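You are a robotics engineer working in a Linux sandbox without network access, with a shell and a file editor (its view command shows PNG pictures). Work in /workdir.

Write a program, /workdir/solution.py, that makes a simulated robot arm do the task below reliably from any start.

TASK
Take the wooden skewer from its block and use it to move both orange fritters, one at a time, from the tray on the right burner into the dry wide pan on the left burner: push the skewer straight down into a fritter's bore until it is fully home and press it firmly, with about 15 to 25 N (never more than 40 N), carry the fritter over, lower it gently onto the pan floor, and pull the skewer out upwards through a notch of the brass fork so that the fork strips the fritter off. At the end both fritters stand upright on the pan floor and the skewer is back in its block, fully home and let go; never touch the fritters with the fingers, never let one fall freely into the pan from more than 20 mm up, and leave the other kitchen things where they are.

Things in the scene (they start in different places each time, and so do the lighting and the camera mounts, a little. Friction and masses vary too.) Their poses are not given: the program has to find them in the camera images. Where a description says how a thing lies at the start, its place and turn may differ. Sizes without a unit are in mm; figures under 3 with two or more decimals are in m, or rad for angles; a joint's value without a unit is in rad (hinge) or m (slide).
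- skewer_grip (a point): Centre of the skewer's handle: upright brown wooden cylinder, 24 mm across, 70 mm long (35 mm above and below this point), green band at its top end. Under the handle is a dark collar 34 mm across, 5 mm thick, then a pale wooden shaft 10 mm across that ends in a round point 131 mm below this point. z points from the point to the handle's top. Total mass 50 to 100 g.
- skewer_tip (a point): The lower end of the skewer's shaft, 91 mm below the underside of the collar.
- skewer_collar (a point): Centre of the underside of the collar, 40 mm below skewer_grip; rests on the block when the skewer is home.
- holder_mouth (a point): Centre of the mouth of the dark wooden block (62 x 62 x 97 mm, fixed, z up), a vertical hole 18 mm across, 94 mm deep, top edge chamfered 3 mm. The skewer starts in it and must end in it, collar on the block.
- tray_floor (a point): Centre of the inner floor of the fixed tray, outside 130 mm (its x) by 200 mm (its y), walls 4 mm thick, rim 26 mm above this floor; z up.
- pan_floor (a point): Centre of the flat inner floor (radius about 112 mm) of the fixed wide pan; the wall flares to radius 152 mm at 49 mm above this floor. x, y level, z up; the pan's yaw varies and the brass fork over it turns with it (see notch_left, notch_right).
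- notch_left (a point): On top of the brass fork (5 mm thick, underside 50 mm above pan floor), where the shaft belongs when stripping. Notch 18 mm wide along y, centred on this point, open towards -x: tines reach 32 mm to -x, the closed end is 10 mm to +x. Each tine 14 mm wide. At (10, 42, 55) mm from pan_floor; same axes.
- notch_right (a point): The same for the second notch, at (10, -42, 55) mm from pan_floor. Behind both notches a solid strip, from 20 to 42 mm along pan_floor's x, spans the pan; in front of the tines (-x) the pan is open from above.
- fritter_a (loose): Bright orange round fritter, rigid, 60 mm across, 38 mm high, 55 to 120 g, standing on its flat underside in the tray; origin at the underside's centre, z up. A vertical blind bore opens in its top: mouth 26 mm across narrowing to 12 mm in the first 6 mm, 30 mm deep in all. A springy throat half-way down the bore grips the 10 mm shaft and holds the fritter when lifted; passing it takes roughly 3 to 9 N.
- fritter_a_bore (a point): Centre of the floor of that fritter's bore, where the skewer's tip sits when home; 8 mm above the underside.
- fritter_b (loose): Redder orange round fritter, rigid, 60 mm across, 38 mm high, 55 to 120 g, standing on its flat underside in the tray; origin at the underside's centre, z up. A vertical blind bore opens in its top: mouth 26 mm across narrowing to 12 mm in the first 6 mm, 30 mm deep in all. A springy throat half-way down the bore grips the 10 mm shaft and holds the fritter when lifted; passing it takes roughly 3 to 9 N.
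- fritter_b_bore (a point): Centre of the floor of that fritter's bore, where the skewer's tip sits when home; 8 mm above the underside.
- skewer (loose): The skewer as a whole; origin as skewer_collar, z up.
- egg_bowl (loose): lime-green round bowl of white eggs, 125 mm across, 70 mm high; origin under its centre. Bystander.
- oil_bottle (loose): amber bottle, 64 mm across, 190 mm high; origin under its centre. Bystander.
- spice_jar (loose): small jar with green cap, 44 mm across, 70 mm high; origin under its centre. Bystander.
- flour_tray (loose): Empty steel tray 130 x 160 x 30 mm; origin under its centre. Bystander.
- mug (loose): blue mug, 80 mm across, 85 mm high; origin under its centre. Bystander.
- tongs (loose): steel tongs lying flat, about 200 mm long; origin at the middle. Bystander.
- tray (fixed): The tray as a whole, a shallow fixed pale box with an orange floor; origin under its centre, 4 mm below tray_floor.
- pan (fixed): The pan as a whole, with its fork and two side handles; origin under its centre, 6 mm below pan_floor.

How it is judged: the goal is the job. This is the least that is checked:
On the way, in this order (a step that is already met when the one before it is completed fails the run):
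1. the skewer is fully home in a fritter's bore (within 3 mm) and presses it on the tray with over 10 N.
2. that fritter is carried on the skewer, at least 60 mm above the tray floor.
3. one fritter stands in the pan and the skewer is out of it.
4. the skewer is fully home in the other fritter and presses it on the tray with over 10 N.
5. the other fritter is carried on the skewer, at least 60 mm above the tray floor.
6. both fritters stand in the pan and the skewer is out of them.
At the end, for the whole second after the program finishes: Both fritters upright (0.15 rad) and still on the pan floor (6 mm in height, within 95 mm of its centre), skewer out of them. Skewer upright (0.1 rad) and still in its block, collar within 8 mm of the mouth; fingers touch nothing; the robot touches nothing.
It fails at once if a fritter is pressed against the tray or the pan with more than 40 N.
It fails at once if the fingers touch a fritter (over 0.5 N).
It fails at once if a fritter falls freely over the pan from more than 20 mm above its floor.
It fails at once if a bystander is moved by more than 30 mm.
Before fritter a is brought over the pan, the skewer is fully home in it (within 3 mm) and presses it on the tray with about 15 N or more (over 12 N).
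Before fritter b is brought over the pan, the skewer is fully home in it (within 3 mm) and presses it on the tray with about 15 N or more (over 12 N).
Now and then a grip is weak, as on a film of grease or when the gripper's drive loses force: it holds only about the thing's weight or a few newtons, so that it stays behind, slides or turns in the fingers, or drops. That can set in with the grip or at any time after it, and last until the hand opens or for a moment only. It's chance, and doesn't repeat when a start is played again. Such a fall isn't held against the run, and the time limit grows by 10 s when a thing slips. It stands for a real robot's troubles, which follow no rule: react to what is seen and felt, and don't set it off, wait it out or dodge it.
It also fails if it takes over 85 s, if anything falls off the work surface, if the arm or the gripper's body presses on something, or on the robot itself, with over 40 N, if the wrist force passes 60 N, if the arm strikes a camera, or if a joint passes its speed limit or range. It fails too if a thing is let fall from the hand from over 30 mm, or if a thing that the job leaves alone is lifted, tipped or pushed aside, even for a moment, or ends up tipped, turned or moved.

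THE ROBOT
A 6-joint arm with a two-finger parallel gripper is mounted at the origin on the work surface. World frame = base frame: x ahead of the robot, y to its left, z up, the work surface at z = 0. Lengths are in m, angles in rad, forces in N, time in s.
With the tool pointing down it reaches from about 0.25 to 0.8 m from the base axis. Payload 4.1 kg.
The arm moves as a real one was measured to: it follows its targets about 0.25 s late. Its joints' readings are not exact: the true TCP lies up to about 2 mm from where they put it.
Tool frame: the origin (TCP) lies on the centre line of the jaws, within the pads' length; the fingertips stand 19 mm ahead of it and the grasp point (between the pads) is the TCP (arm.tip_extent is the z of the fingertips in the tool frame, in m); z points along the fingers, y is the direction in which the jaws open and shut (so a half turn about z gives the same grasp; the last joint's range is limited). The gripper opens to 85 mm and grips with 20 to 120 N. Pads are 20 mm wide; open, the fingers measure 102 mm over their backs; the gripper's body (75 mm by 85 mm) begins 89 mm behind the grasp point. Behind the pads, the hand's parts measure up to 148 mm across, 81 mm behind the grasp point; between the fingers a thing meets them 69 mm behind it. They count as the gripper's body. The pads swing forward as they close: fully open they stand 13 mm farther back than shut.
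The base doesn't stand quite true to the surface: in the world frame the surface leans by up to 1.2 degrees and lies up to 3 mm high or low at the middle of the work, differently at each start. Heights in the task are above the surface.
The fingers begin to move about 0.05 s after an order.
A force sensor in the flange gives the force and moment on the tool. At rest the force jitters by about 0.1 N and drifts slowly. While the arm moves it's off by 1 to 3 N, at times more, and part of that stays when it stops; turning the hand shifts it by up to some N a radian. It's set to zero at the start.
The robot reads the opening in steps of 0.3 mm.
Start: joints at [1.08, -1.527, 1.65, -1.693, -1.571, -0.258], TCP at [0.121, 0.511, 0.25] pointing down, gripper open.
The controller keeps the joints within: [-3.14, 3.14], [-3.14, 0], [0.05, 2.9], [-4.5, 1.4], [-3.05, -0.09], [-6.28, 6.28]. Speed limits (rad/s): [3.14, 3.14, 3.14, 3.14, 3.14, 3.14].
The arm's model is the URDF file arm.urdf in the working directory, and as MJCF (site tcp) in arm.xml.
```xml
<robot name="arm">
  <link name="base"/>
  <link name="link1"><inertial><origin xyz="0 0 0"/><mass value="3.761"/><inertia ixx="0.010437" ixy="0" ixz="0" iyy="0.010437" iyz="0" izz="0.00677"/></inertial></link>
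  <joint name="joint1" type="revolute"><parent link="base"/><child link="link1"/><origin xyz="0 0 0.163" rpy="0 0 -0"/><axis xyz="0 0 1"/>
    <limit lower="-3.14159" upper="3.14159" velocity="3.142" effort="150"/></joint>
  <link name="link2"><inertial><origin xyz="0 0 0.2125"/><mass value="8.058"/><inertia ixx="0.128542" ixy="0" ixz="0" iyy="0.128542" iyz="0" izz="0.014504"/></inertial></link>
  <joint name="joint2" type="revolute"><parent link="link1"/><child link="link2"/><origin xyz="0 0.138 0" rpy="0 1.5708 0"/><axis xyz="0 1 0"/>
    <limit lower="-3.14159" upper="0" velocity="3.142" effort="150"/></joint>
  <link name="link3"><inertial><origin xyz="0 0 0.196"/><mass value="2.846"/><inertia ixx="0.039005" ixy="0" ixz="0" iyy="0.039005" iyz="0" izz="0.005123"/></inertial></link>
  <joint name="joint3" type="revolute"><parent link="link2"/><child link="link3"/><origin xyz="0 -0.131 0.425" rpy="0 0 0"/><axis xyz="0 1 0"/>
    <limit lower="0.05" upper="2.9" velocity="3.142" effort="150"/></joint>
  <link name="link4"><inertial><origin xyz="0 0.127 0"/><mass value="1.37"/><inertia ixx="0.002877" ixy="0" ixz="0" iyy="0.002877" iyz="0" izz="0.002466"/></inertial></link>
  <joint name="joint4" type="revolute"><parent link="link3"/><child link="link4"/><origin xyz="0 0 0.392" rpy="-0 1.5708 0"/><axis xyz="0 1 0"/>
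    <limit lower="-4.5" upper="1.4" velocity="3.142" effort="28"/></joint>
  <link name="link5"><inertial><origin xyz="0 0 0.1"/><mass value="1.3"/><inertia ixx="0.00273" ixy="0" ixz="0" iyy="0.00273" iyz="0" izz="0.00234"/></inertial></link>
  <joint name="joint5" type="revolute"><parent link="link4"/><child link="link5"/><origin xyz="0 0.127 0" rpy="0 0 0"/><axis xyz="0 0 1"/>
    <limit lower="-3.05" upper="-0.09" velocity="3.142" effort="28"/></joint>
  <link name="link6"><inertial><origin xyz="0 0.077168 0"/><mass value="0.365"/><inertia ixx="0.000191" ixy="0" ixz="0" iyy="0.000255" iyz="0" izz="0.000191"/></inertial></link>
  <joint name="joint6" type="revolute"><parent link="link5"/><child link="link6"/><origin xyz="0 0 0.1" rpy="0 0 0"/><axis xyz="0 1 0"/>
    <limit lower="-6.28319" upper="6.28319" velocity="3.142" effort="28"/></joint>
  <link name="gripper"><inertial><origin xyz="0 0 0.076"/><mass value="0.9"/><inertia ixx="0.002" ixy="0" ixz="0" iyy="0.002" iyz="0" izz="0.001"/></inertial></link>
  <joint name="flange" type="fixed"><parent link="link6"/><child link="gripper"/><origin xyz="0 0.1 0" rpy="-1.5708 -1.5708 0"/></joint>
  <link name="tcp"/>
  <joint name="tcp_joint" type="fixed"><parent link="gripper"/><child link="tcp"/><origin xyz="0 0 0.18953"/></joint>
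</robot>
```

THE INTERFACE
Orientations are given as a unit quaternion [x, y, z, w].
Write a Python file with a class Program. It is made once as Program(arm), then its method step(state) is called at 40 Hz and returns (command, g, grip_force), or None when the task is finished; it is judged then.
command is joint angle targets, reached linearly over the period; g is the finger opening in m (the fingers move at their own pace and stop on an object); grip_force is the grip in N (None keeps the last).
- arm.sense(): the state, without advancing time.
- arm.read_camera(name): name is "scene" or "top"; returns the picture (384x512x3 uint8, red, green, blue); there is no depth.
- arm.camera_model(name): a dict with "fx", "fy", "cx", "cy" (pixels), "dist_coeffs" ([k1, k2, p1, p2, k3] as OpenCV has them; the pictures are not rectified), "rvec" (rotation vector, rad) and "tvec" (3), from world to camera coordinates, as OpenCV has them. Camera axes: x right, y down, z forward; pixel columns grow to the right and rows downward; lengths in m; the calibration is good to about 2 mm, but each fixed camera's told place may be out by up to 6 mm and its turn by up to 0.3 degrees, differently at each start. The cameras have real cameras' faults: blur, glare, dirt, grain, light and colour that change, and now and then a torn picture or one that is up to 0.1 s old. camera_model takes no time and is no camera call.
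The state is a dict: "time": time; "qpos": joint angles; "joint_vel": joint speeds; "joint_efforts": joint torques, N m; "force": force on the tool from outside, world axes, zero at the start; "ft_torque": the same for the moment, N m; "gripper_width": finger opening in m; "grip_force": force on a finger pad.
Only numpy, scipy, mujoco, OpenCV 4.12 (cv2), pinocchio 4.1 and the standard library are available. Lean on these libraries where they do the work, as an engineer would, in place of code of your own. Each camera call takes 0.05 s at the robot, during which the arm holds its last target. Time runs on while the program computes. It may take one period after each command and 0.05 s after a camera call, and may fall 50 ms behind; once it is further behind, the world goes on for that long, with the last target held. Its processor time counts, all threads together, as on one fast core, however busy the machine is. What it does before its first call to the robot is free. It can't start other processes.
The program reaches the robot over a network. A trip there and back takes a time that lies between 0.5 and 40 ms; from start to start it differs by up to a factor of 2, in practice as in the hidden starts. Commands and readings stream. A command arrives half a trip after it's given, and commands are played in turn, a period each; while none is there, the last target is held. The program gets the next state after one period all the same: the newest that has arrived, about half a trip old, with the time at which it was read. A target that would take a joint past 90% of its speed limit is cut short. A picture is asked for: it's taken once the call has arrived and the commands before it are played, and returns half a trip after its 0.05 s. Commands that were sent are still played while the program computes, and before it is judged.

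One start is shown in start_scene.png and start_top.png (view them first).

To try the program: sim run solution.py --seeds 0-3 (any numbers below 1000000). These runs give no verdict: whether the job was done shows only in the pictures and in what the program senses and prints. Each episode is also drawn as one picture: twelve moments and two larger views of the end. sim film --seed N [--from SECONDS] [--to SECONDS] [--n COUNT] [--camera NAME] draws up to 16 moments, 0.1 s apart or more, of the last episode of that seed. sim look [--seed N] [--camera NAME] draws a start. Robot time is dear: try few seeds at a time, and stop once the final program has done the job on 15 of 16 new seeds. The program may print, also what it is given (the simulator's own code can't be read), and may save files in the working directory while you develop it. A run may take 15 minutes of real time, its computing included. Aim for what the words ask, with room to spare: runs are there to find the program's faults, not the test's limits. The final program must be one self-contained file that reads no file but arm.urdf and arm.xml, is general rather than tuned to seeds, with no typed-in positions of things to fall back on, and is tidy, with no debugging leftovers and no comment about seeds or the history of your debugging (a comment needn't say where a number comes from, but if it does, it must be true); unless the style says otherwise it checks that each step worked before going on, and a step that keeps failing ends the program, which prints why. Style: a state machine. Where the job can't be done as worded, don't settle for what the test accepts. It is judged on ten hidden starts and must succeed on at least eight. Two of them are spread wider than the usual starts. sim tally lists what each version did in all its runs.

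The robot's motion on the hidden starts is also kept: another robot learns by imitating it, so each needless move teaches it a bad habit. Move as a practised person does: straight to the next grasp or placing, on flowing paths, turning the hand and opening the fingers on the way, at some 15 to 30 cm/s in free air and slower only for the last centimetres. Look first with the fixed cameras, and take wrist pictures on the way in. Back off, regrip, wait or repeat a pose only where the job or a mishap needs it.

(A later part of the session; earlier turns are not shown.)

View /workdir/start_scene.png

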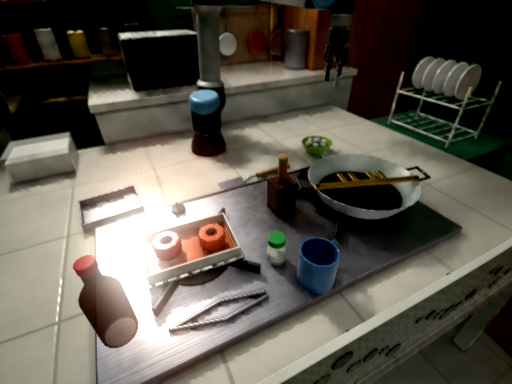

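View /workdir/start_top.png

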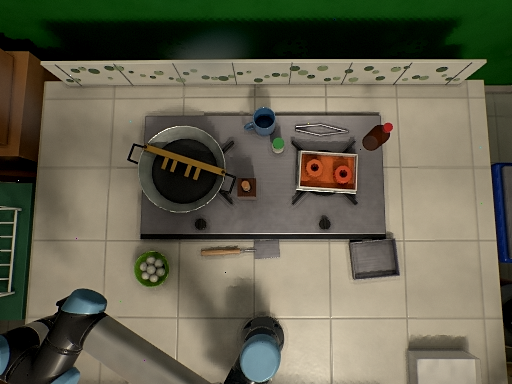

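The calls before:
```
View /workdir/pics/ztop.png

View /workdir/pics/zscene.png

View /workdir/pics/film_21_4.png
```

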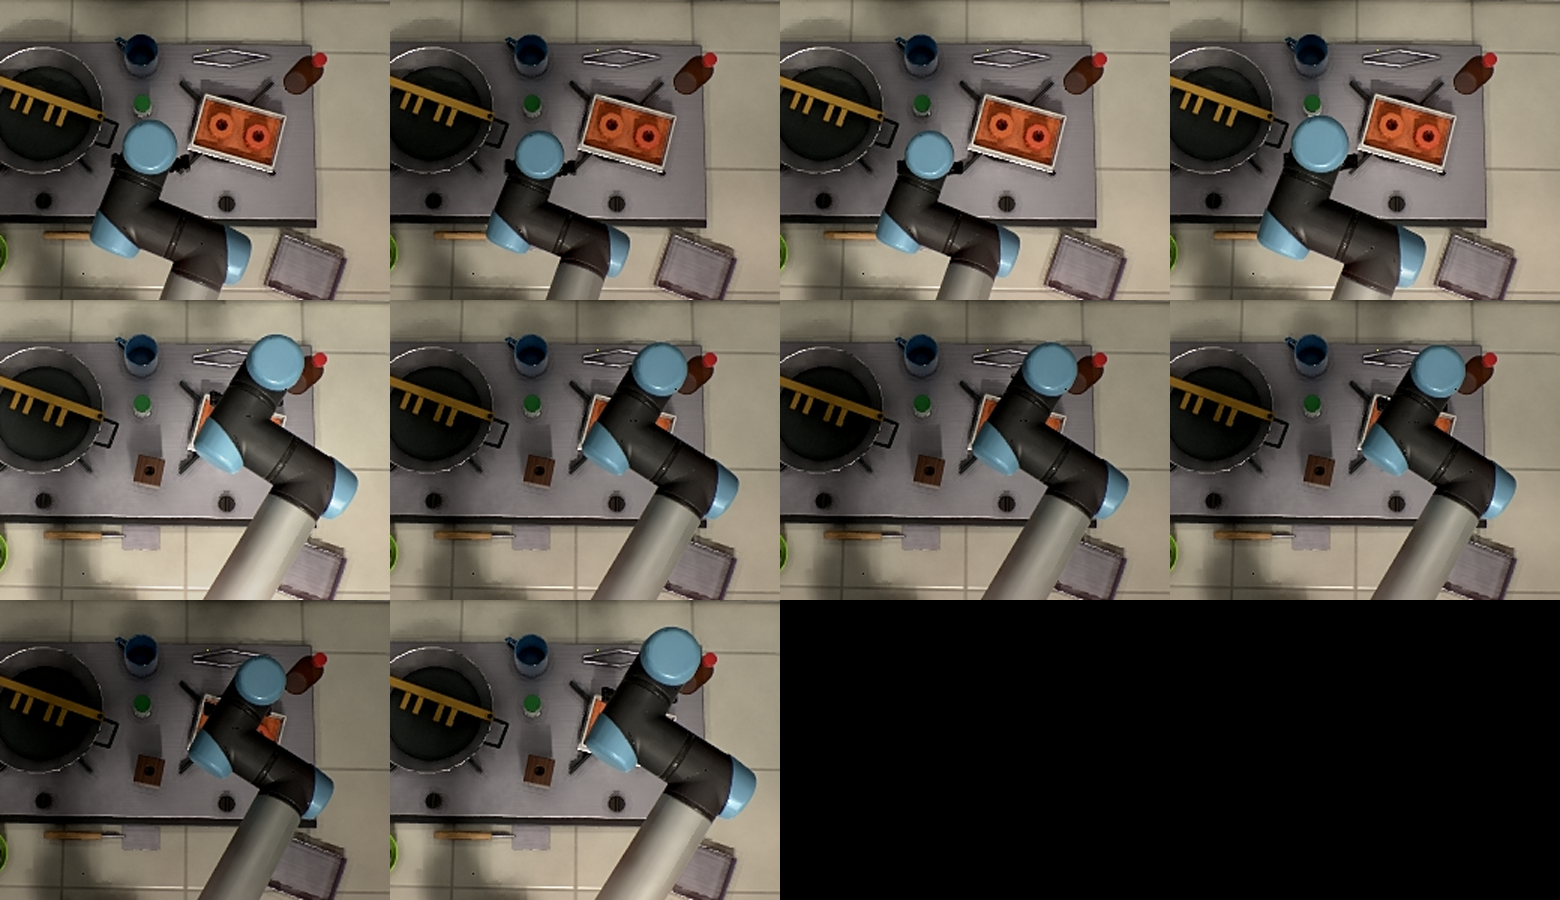

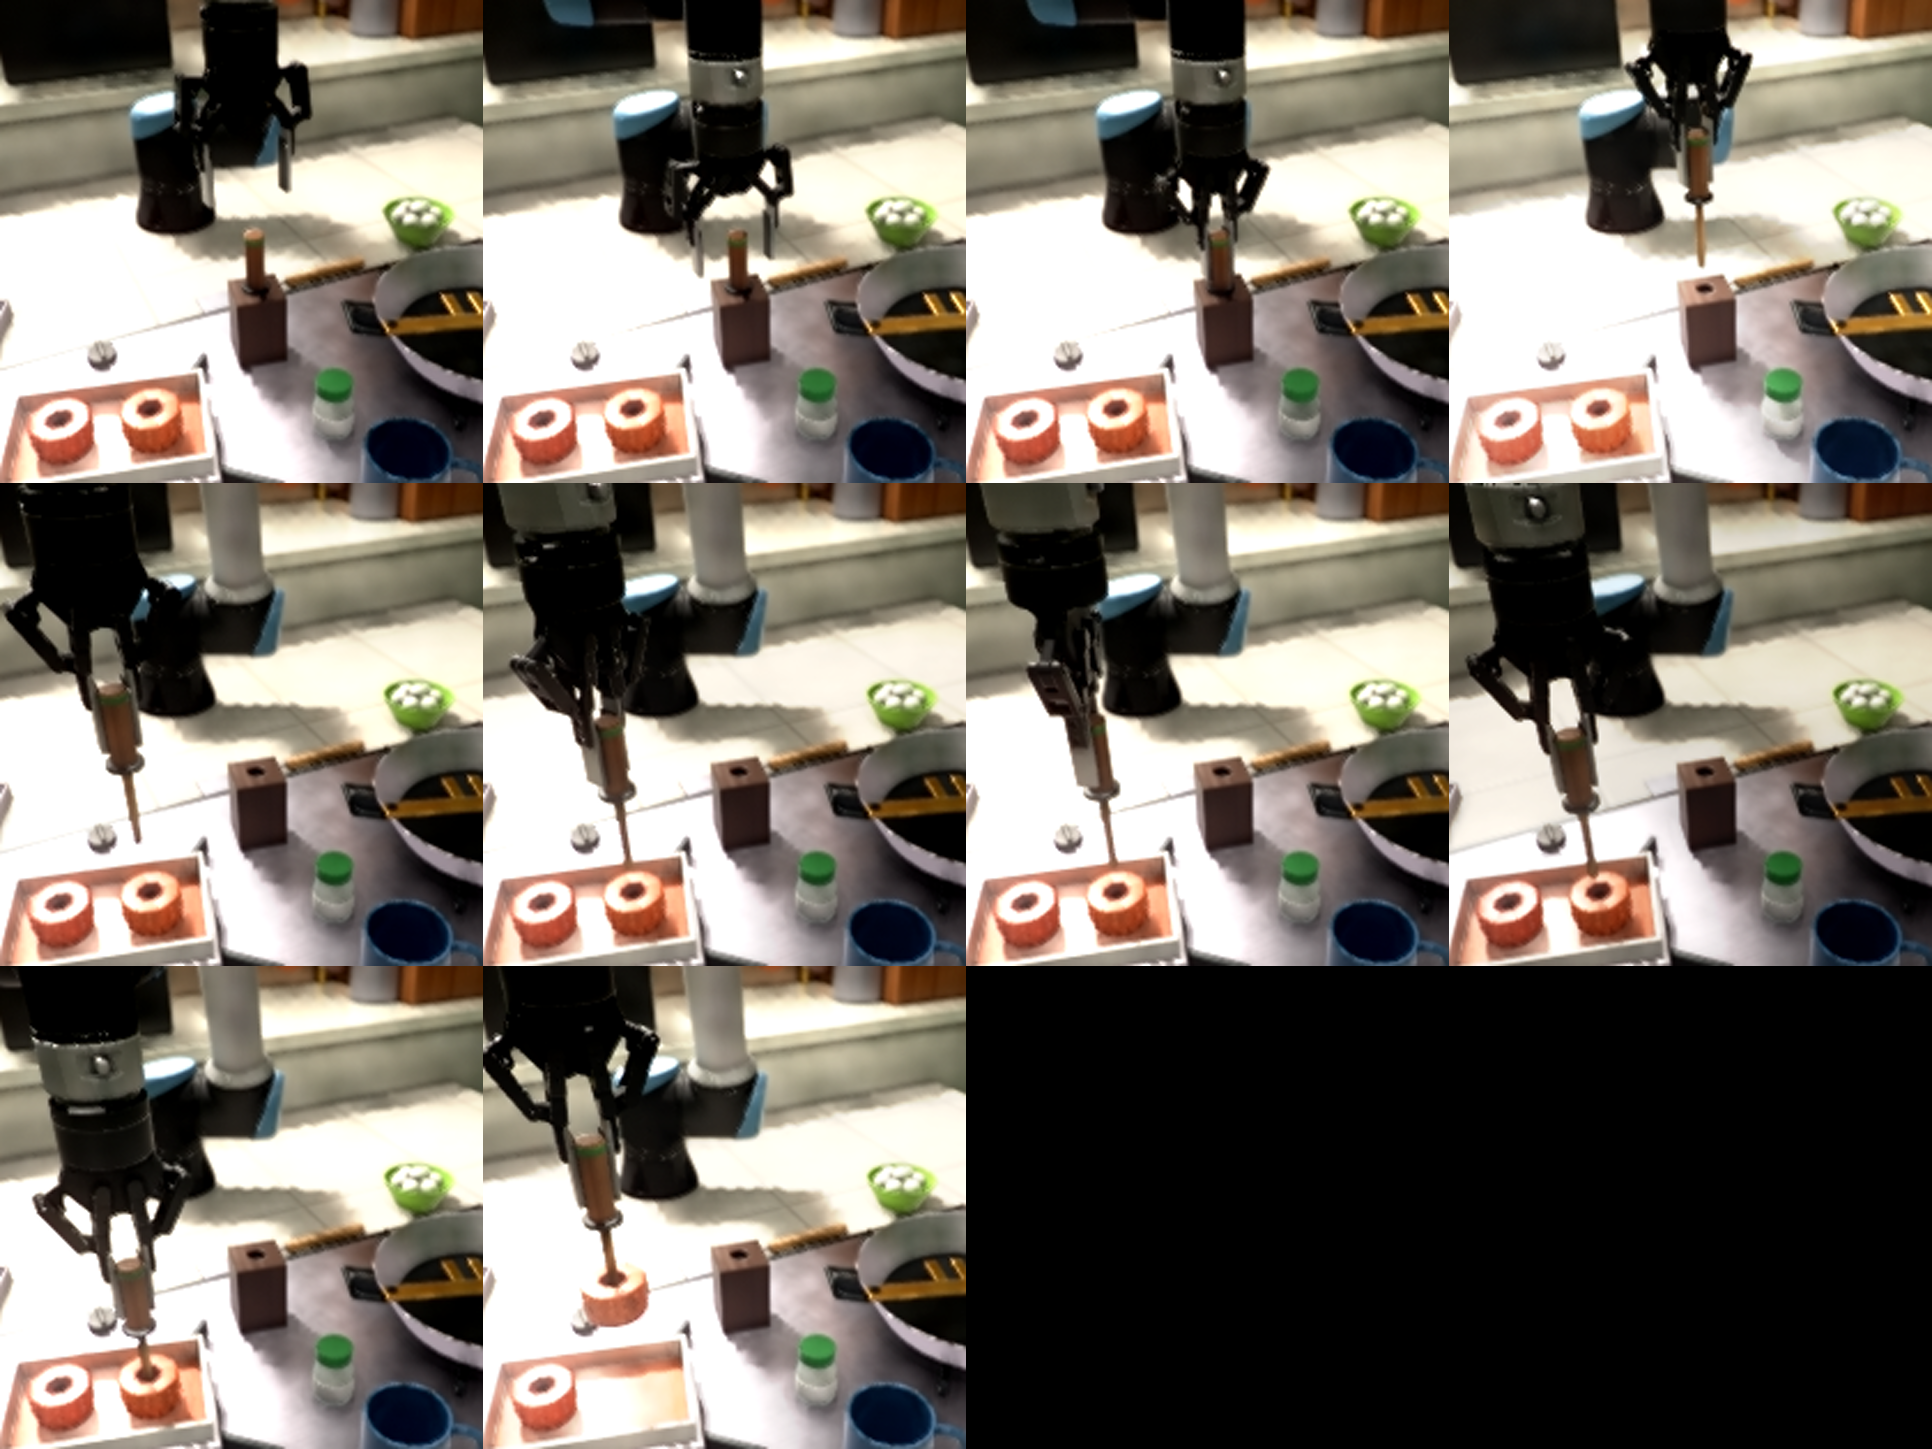

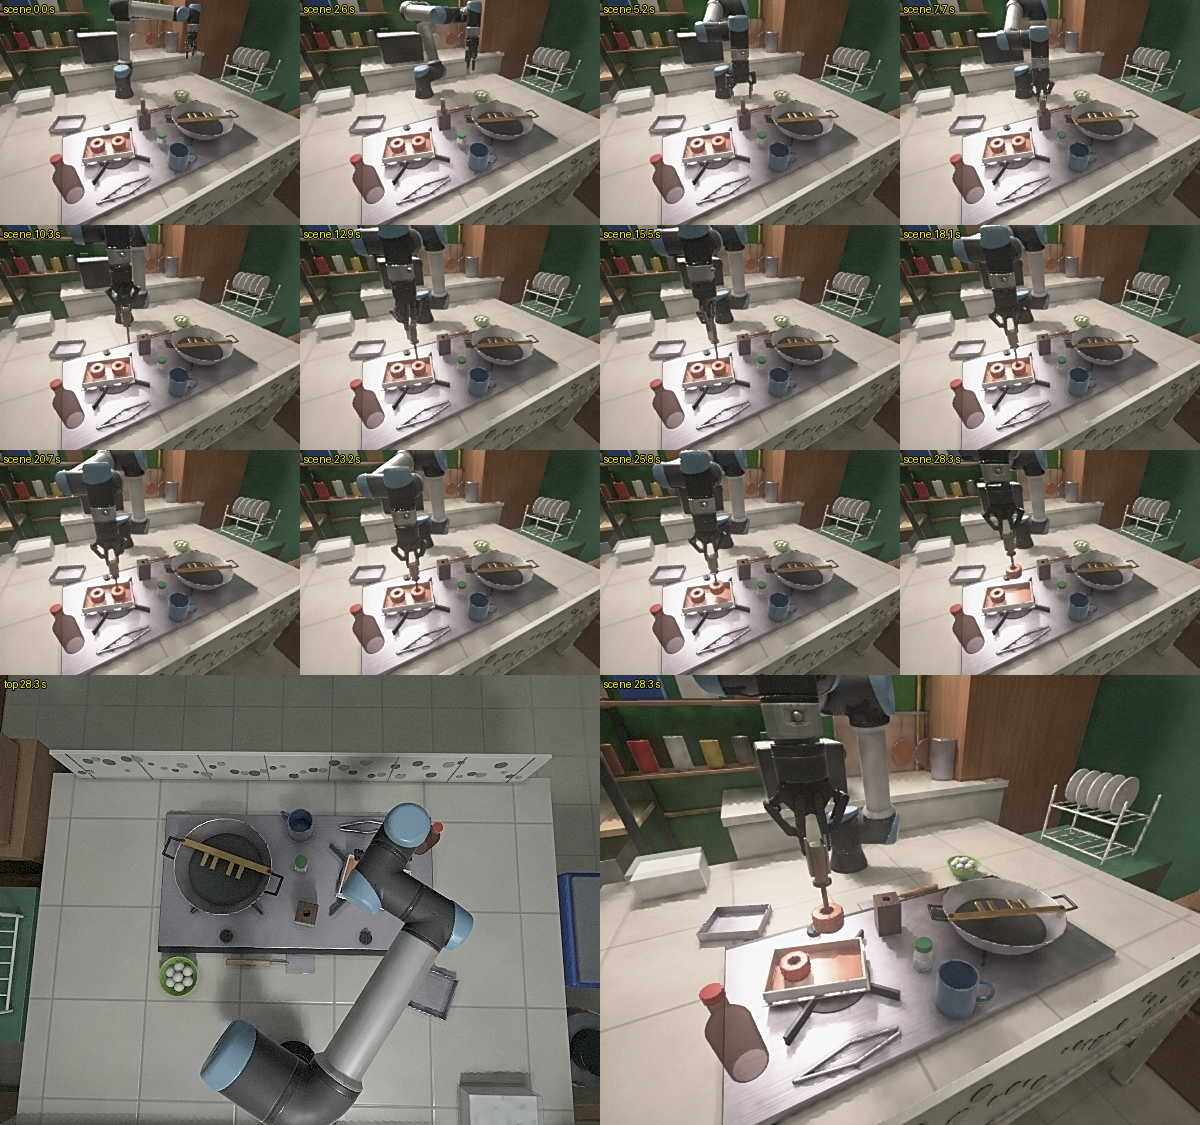

